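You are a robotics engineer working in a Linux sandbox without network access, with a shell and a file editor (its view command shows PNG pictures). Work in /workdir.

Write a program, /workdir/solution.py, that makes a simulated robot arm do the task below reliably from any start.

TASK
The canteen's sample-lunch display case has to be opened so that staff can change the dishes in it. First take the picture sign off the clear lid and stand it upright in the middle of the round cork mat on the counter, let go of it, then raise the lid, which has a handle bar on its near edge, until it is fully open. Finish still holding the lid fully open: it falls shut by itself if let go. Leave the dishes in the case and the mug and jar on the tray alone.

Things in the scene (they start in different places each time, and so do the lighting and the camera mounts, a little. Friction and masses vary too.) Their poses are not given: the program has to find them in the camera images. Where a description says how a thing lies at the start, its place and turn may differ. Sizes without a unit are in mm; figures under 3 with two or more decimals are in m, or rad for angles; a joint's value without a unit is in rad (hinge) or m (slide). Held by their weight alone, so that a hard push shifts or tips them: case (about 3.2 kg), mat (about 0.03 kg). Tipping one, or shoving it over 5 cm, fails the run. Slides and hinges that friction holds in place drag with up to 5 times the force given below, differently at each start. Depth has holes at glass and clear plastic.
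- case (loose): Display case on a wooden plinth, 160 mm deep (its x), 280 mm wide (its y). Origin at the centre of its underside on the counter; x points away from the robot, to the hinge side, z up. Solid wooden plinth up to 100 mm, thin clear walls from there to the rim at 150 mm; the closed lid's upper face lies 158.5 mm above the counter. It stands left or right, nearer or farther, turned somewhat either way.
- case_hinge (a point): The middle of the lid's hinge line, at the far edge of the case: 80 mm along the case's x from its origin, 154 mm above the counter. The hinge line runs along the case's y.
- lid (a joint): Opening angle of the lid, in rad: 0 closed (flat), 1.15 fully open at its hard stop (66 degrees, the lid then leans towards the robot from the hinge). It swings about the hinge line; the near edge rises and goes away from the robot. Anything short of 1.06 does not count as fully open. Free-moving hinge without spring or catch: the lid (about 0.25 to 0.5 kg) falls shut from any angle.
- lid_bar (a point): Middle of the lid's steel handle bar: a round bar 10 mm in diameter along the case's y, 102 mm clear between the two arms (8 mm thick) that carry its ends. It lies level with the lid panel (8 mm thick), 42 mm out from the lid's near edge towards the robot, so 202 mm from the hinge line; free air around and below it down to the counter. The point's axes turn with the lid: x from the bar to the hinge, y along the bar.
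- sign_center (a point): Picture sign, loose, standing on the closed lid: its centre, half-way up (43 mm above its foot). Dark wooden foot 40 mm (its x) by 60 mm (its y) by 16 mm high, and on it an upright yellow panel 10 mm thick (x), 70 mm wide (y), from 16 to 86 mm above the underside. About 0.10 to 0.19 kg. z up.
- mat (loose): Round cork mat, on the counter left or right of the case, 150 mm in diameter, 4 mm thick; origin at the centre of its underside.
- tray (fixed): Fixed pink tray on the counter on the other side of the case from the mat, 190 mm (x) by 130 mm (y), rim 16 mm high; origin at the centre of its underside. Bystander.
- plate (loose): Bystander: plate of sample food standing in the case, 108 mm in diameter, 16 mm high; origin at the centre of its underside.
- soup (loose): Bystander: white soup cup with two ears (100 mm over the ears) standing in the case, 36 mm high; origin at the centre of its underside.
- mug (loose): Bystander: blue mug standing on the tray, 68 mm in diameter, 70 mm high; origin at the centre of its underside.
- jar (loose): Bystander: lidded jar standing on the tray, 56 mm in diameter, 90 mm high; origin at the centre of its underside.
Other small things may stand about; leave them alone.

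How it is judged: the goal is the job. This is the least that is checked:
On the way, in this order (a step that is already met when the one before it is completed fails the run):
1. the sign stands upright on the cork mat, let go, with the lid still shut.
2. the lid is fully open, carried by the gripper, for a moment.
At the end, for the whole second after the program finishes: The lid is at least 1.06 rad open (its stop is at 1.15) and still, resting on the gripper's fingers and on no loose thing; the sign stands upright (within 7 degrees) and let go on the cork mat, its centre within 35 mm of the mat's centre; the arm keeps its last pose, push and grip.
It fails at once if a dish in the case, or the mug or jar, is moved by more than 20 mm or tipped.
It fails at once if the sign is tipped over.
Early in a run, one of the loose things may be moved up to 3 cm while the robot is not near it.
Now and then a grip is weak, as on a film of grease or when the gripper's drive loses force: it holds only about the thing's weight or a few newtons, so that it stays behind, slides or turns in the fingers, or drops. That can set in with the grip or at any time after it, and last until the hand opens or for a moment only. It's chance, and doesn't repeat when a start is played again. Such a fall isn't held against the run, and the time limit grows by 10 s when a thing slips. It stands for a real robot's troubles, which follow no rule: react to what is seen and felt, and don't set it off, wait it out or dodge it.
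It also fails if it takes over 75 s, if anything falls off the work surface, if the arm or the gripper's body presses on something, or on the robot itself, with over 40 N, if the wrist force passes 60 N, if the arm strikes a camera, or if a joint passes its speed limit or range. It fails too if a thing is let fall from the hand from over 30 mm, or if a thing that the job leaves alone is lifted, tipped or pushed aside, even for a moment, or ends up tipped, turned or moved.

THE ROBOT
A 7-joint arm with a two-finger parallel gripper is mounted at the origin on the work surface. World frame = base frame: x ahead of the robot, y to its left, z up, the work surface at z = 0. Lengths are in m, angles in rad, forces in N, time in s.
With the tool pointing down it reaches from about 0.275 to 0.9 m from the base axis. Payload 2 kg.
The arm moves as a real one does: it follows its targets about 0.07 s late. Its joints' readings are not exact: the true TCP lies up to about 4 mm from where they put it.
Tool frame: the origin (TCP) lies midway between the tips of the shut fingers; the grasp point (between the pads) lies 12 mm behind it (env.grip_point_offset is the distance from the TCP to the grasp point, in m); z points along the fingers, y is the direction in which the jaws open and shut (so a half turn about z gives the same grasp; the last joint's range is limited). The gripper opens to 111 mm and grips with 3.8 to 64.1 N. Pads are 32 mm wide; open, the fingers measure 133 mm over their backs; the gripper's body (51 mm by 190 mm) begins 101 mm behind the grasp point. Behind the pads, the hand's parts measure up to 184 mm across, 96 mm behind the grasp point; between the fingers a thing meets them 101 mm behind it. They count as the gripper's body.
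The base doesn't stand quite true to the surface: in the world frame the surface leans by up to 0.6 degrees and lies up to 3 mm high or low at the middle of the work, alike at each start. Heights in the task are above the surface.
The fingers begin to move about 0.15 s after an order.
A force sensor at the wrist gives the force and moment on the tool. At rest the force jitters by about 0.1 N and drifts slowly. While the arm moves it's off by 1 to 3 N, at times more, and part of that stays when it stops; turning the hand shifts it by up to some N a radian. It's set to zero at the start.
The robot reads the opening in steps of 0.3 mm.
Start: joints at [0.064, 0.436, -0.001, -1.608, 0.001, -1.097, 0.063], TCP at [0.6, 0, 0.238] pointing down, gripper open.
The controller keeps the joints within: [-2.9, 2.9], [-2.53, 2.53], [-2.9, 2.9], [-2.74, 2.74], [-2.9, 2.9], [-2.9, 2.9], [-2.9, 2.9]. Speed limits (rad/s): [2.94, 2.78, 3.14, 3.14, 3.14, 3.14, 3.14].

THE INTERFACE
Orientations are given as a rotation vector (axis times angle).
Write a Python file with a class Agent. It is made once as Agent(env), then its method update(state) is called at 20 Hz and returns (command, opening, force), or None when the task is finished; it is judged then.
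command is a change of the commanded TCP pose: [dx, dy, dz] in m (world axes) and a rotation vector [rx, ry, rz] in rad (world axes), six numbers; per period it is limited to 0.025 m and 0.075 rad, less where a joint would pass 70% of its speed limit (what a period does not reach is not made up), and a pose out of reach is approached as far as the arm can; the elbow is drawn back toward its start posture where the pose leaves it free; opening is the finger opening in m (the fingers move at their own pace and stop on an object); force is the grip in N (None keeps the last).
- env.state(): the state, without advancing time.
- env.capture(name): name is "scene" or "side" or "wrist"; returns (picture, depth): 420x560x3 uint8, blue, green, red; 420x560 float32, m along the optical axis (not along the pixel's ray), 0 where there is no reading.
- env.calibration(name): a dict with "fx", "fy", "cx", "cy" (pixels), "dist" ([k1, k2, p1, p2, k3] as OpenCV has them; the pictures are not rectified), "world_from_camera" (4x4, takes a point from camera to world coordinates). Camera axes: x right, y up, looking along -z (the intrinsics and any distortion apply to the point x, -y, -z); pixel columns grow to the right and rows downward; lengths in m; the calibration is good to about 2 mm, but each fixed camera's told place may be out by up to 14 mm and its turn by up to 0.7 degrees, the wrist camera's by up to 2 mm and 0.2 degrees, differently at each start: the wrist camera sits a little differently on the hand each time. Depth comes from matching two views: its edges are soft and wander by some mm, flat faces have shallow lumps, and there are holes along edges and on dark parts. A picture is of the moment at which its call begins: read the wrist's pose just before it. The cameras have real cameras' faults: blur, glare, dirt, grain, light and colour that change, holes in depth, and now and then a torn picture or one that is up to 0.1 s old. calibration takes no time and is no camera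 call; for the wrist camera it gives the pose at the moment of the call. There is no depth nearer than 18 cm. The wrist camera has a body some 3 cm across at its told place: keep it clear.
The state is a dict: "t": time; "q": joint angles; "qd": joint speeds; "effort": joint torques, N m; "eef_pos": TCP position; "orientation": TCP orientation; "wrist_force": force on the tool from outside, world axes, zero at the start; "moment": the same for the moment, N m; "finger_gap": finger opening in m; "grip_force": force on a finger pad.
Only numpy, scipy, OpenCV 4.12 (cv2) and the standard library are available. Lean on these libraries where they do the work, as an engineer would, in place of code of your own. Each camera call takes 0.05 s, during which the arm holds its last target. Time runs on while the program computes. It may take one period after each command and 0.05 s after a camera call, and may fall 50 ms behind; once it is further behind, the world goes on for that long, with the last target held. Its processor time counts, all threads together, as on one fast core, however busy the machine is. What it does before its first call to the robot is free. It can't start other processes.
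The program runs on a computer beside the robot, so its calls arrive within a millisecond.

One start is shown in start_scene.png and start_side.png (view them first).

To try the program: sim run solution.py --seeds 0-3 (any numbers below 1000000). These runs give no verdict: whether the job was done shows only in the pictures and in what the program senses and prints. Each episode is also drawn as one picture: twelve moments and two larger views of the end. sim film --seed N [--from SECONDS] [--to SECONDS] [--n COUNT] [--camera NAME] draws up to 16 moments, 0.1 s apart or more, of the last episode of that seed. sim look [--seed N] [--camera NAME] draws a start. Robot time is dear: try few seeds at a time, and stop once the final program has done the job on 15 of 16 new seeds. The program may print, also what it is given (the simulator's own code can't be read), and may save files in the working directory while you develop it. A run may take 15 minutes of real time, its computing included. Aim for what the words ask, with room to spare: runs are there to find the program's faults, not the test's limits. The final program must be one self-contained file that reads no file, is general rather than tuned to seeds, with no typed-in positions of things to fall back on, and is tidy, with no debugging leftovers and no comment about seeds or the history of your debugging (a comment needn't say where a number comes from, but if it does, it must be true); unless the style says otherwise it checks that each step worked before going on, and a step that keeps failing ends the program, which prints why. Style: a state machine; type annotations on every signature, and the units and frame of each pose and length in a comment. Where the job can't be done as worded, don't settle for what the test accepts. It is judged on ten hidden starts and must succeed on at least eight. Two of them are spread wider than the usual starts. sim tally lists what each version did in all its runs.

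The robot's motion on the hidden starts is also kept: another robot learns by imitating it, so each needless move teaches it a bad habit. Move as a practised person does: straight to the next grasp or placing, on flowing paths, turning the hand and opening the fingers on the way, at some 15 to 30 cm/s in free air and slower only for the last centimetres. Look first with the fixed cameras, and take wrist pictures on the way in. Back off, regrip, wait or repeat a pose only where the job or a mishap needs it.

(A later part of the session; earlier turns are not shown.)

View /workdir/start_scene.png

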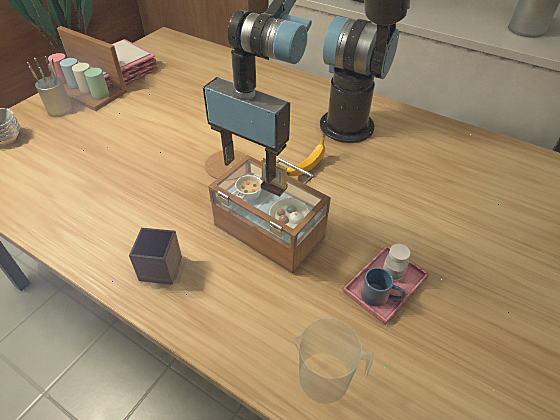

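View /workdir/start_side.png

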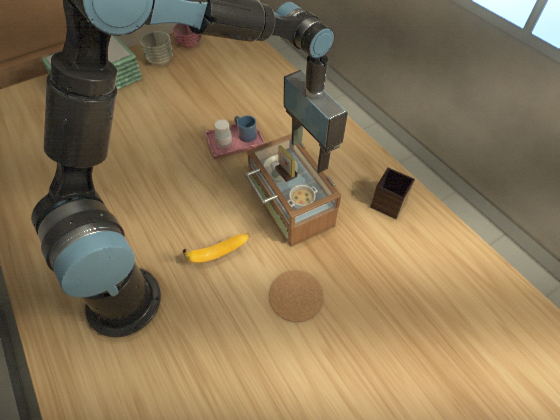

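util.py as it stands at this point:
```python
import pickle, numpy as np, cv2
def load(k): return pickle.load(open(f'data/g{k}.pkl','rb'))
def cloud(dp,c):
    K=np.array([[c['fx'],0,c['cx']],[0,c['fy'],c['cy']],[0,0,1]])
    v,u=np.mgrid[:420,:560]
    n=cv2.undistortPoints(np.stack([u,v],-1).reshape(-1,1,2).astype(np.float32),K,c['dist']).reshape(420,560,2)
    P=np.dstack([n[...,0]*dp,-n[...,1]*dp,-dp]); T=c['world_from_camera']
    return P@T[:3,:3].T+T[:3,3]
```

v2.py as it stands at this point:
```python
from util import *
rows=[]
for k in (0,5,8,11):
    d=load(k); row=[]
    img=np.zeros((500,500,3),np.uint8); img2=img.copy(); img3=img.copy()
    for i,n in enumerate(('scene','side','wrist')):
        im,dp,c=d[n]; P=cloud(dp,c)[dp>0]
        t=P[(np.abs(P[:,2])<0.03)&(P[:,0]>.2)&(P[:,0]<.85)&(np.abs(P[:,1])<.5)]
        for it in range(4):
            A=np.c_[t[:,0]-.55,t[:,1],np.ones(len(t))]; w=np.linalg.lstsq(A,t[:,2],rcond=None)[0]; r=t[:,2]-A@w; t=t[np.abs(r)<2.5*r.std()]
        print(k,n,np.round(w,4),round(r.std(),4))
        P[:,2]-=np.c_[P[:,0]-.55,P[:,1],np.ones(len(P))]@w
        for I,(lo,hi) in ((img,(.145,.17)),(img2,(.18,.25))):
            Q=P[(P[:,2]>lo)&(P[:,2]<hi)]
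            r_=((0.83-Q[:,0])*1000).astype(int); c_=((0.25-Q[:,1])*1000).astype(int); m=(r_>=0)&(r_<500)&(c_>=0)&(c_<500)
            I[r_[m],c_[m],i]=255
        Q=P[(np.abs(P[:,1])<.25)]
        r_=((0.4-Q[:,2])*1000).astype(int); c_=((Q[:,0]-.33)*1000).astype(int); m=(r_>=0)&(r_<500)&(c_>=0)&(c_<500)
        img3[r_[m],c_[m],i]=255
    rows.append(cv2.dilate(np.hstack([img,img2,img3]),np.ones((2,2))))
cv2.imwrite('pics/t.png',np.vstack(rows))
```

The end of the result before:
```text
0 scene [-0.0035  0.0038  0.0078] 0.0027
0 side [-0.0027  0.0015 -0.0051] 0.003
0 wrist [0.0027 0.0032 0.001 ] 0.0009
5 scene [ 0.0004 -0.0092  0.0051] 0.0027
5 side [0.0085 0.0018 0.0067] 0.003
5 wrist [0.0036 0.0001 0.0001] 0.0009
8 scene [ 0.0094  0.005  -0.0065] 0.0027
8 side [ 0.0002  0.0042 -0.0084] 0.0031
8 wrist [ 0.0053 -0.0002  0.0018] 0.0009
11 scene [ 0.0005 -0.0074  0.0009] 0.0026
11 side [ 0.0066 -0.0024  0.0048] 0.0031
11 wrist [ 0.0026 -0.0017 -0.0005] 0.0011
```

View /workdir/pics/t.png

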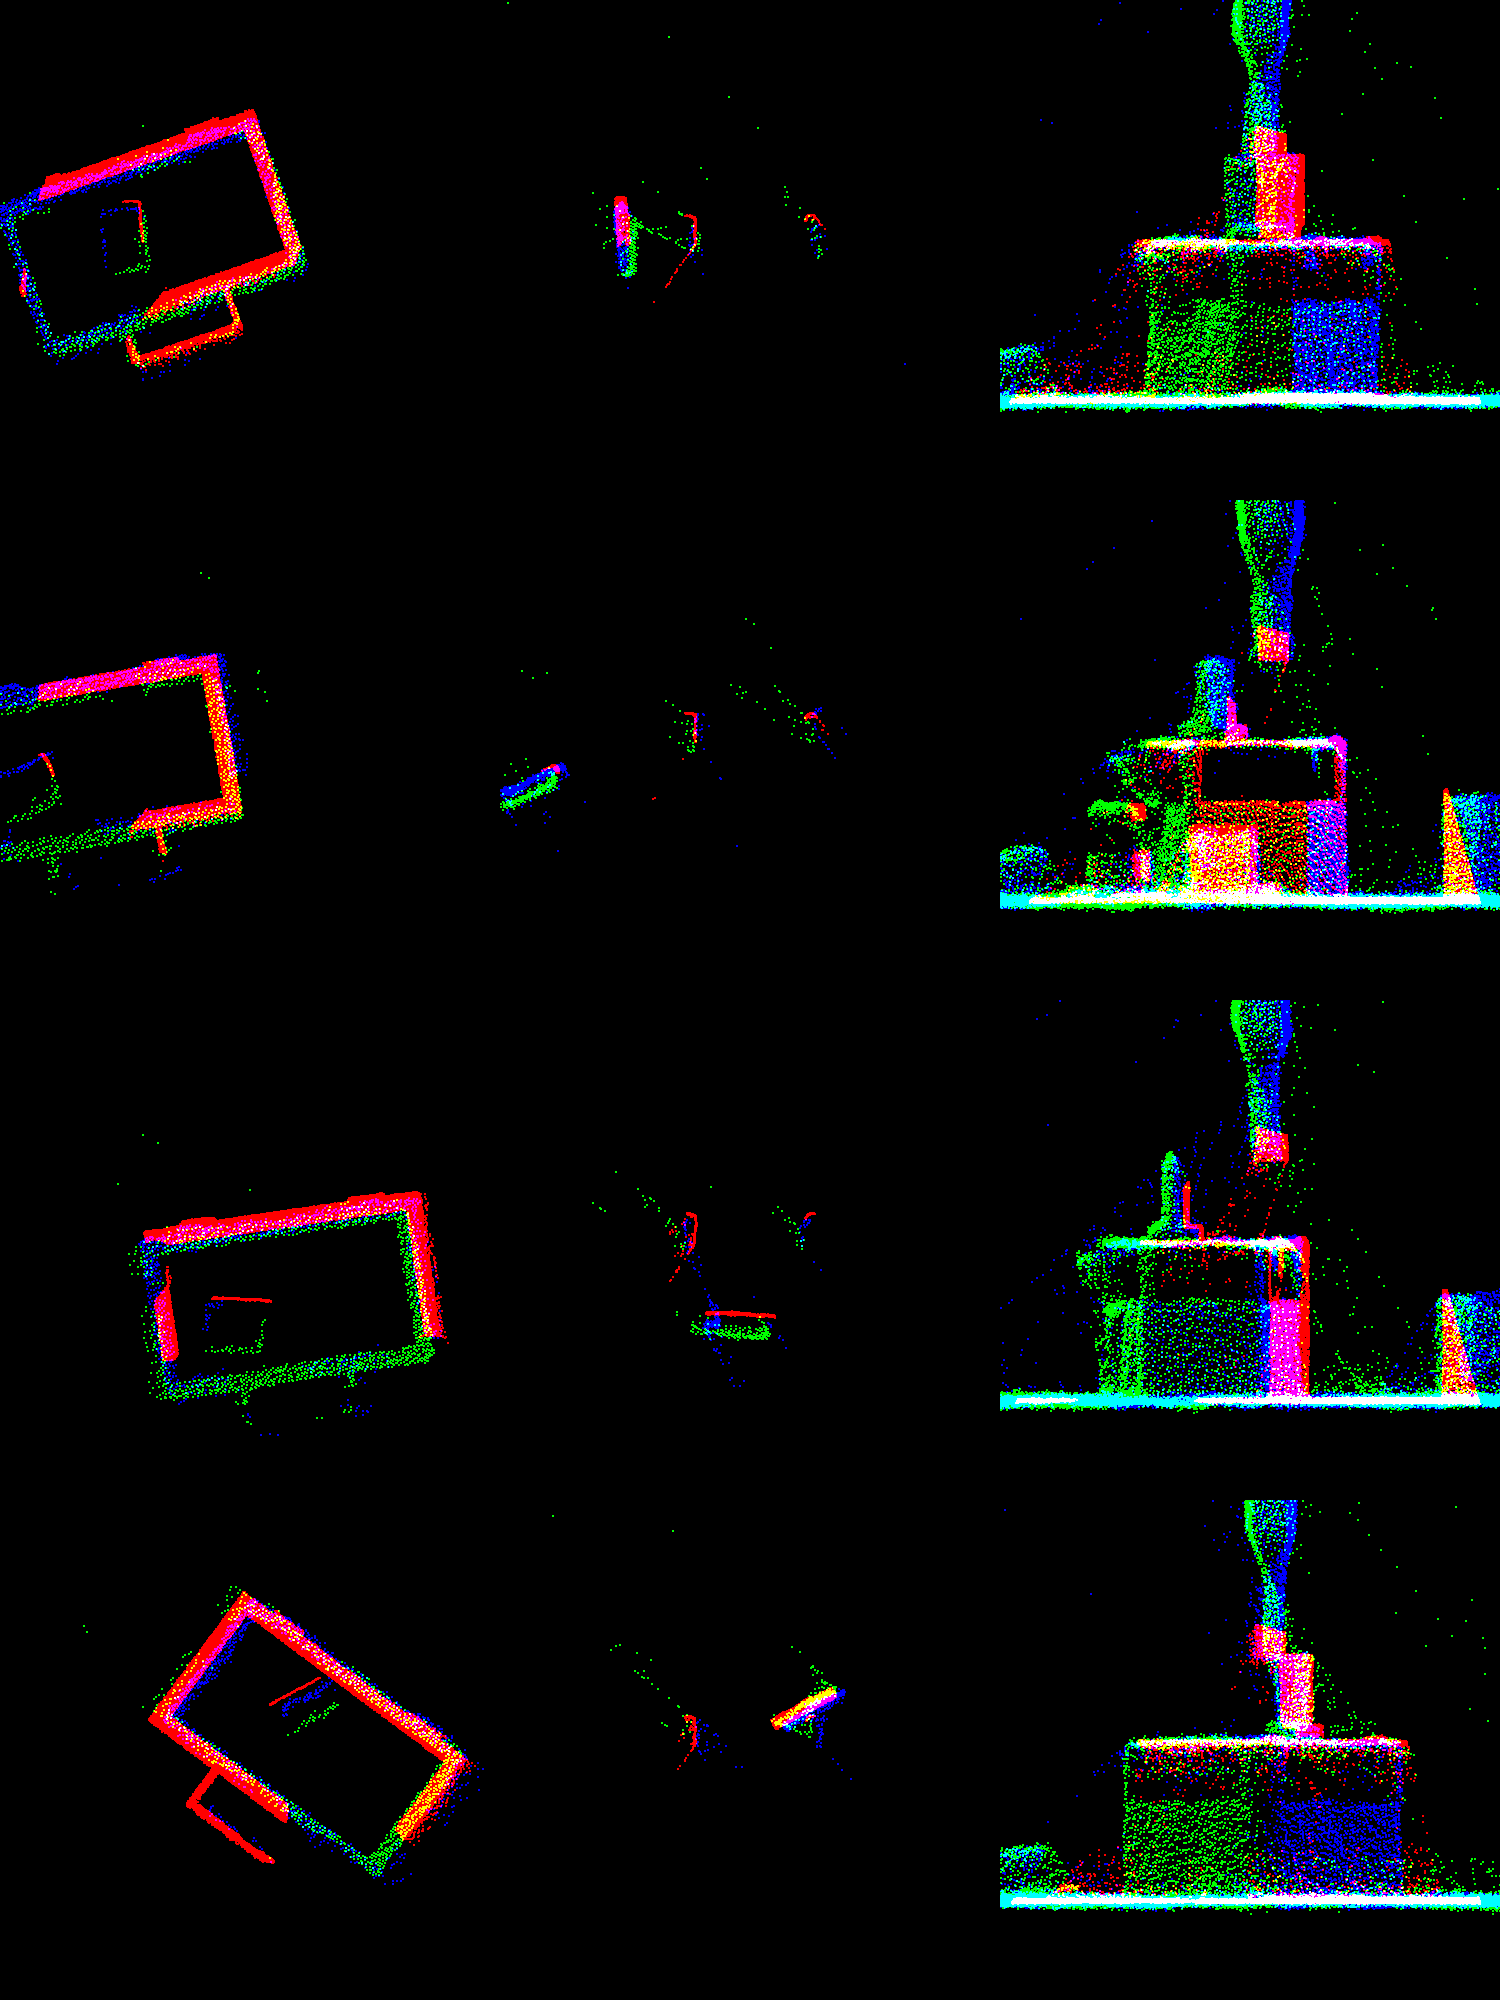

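```bash
cd /workdir; cat > p1.py <<'E'
from util import *
from scipy.optimize import least_squares
import time
def rot(a): return np.array([[np.cos(a),-np.sin(a)],[np.sin(a),np.cos(a)]])
def level(P,dp):
    t=P[::5,::5][dp[::5,::5]>0]
    t=t[(np.abs(t[:,2])<0.03)&(t[:,0]>.2)&(t[:,0]<.85)&(np.abs(t[:,1])<.6)]
    for it in range(4):
        A=np.c_[t[:,:2],np.ones(len(t))]; w=np.linalg.lstsq(A,t[:,2],rcond=None)[0]; r=t[:,2]-A@w; t=t[np.abs(r)<2.5*r.std()]
    P=P.copy(); P[...,2]-=P[...,:2]@w[:2]+w[2]; P[dp==0]=np.nan
    return P,w
def ringd(L):
    q=np.abs(L)-[.0725,.1325]
    d=np.abs(np.linalg.norm(np.maximum(q,0),axis=-1)+np.minimum(q.max(-1),0))
    return d
def coarse(Q):
    H=np.histogram2d(Q[:,0],Q[:,1],bins=(160,240),range=((.2,1.),(-.6,.6)))[0]; H=(H>0).astype(np.float32)
    g=np.stack(np.mgrid[-34:35,-34:35],-1)*.005; best=(0,)
    for a in np.radians(np.arange(-72,73,4)):
        s=cv2.filter2D(H,-1,np.exp(-(ringd(g@rot(a))/.01)**2).astype(np.float32),borderType=0); i=np.unravel_index(s.argmax(),s.shape)
        if s[i]>best[0]: best=(s[i],.2025+i[0]*.005,-.5975+i[1]*.005,a)
    return np.array(best[1:])
def fit(Q,p):
    for gate in (.03,.013):
        q=Q[ringd((Q[:,:2]-p[:2])@rot(p[2]))<gate][:,:2]; q=q[::max(1,len(q)//1500)]
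        p=least_squares(lambda p:ringd((q-p[:2])@rot(p[2])),p,loss='soft_l1',f_scale=.006,x_scale=[1,1,8]).x
    return p
if __name__=='__main__':
  allw=[];orth=[];res={}
  for k in range(12):
    d=load(k); C={}
    for n in ('scene','side','wrist'):
        im,dp,c=d[n]; P,w=level(cloud(dp,c),dp); C[n]=(P,w,P[(P[...,2]>.149)&(P[...,2]<.167)])
    t=time.time();p=coarse(np.vstack([C[n][2] for n in C])); t=time.time()-t
    f={n:fit(C[n][2],p) for n in C}
    print(k,round(t,3),np.round(f['wrist'],4),*[np.round((f[n]-f['wrist'])*1000,1) for n in ('scene','side')])
    Q=C['wrist'][2]; allw.append(np.c_[(Q[:,:2]-f['wrist'][:2])@rot(f['wrist'][2]),Q[:,2]])
    row=[]
    for n in C:
        im,dp,c=d[n]; P,w,_=C[n]; s=.0025
        R=rot(f[n][2]); o=f[n][:2]+R@[-.25,-.55]
        M=np.zeros((4,3)); M[:2,0]=R[:,1]*s; M[:2,1]=R[:,0]*s; M[:2,2]=o; M[3,2]=1; M[2]=w[:2]@M[:2]; M[2,2]+=w[2]+.004
        H=np.diag([1,-1,-1])@(np.linalg.inv(c['world_from_camera'])@M)[:3]
        K=np.array([[c['fx'],0,c['cx']],[0,c['fy'],c['cy']],[0,0,1]])
        mx,my=cv2.initUndistortRectifyMap(K,c['dist'],np.linalg.inv(H),np.eye(3),(440,200),cv2.CV_32FC1)
        I=cv2.remap(im,mx,my,1); Z=cv2.remap(P[...,2].astype(np.float32),mx,my,0,borderValue=np.nan)
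        res[k,n]=(I,Z); row.append(I)
    orth.append(np.hstack(row))
  pickle.dump(res,open('data/orth.pkl','wb'))
  cv2.imwrite('pics/t.png',np.vstack(orth[:12]))
  A=np.vstack(allw); H=np.histogram2d(A[:,0],A[:,1],bins=(300,340),range=((-.15,.15),(-.17,.17)))[0]
  cv2.imwrite('pics/t2.png',cv2.resize(np.clip(H/H.max()*400,0,255).astype(np.uint8),None,fx=3,fy=3,interpolation=0))
  m=np.abs(A[:,1])<.04
  h=np.histogram(A[m,0],bins=np.arange(-.135,.1,.001)); print([(round(b*1000),c) for c,b in zip(*h) if c>20])
  m=np.abs(A[:,0])<.04
  h=np.histogram(A[m,1],bins=np.arange(-.16,.16,.001)); print([(round(b*1000),c) for c,b in zip(*h) if c>20])
  print(np.median(A[A[:,0]<-.11,2]),np.median(A[:,2]))
E
python3 p1.py | sed 's/np.int64//g'
```

View /workdir/pics/t.png

View /workdir/pics/t2.png

```text
0 0.442 [0.5997 0.1033 0.3392] [ -6.1  -3.2 -11.8] [-9.5 -6.9 -3.4]
1 0.446 [0.5936 0.0028 0.339 ] [ 8.4 -5.2  8.8] [  0.3 -14.2  -6.1]
2 0.435 [0.6079 0.0612 0.1164] [ 5.9 -2.4 11.8] [ 5.9 -6.1 -7.6]
3 0.43 [0.5779 0.0257 0.176 ] [-1.4  9.4  0.3] [12.8  7.1  2.1]
4 0.45 [ 0.6042  0.0513 -0.1004] [-4.1 -3.4  2.3] [-10.6  -6.    2.1]
5 0.433 [0.5734 0.1593 0.1789] [ 3.5 -9.7  3.4] [-8.5 -1.8  0.6]
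6 0.43 [ 0.5585 -0.0446  0.1639] [13.4 -0.7  7.9] [6.6 4.2 0.1]
7 0.471 [0.5483 0.1161 0.2047] [-6.2  5.  -2.9] [-9.8  3.9 -0. ]
8 0.437 [ 0.541  -0.0427  0.1445] [-6.4  3.1 10.5] [-12.9   8.9  10.1]
9 0.444 [0.5486 0.1289 0.5083] [12.8 -7.4  4.5] [ -6.5 -24.5  -6.4]
10 0.431 [ 0.5635 -0.1204 -0.337 ] [ 4.2  8.  -3.6] [-5.3 10.7  2.7]
11 0.442 [ 0.5908 -0.057  -0.6423] [ -0.6 -11.6   6.3] [ 5.7 -0.7  5.5]
[(-127, (32)), (-126, (60)), (-125, (144)), (-124, (193)), (-123, (297)), (-122, (370)), (-121, (446)), (-120, (601)), (-119, (569)), (-118, (352)), (-117, (93)), (-84, (31)), (-83, (35)), (-82, (72)), (-81, (135)), (-80, (279)), (-79, (394)), (-78, (506)), (-77, (567)), (-76, (590)), (-75, (604)), (-74, (584)), (-73, (552)), (-72, (608)), (-71, (592)), (-70, (579)), (-69, (592)), (-68, (567)), (-67, (581)), (-66, (634)), (-65, (479)), (-64, (119)), (-8, (26)), (-7, (25)), (17, (27)), (18, (22)), (19, (22)), (62, (65)), (63, (522)), (64, (1281)), (65, (1410)), (66, (1422)), (67, (1423)), (68, (1423)), (69, (1418)), (70, (1425)), (71, (1430)), (72, (1428)), (73, (1453)), (74, (1455)), (75, (1428)), (76, (1458)), (77, (1520)), (78, (1470)), (79, (542))]
[(-143, (26)), (-142, (54)), (-141, (159)), (-140, (630)), (-139, (839)), (-138, (996)), (-137, (1097)), (-136, (1103)), (-135, (1090)), (-134, (1123)), (-133, (1105)), (-132, (1110)), (-131, (1103)), (-130, (1079)), (-129, (1107)), (-128, (1107)), (-127, (1102)), (-126, (1110)), (-125, (869)), (-124, (213)), (-54, (140)), (-53, (136)), (-52, (28)), (-2, (22)), (-1, (28)), (3, (30)), (4, (22)), (5, (25)), (34, (59)), (35, (75)), (36, (33)), (40, (39)), (41, (48)), (42, (40)), (43, (24)), (44, (23)), (45, (33)), (50, (31)), (51, (30)), (56, (22)), (122, (48)), (123, (211)), (124, (513)), (125, (566)), (126, (529)), (127, (502)), (128, (519)), (129, (491)), (130, (485)), (131, (502)), (132, (475)), (133, (520)), (134, (501)), (135, (493)), (136, (480)), (137, (499)), (138, (476)), (139, (243)), (140, (51))]
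0.15795387898516272 0.15843978931069852
```

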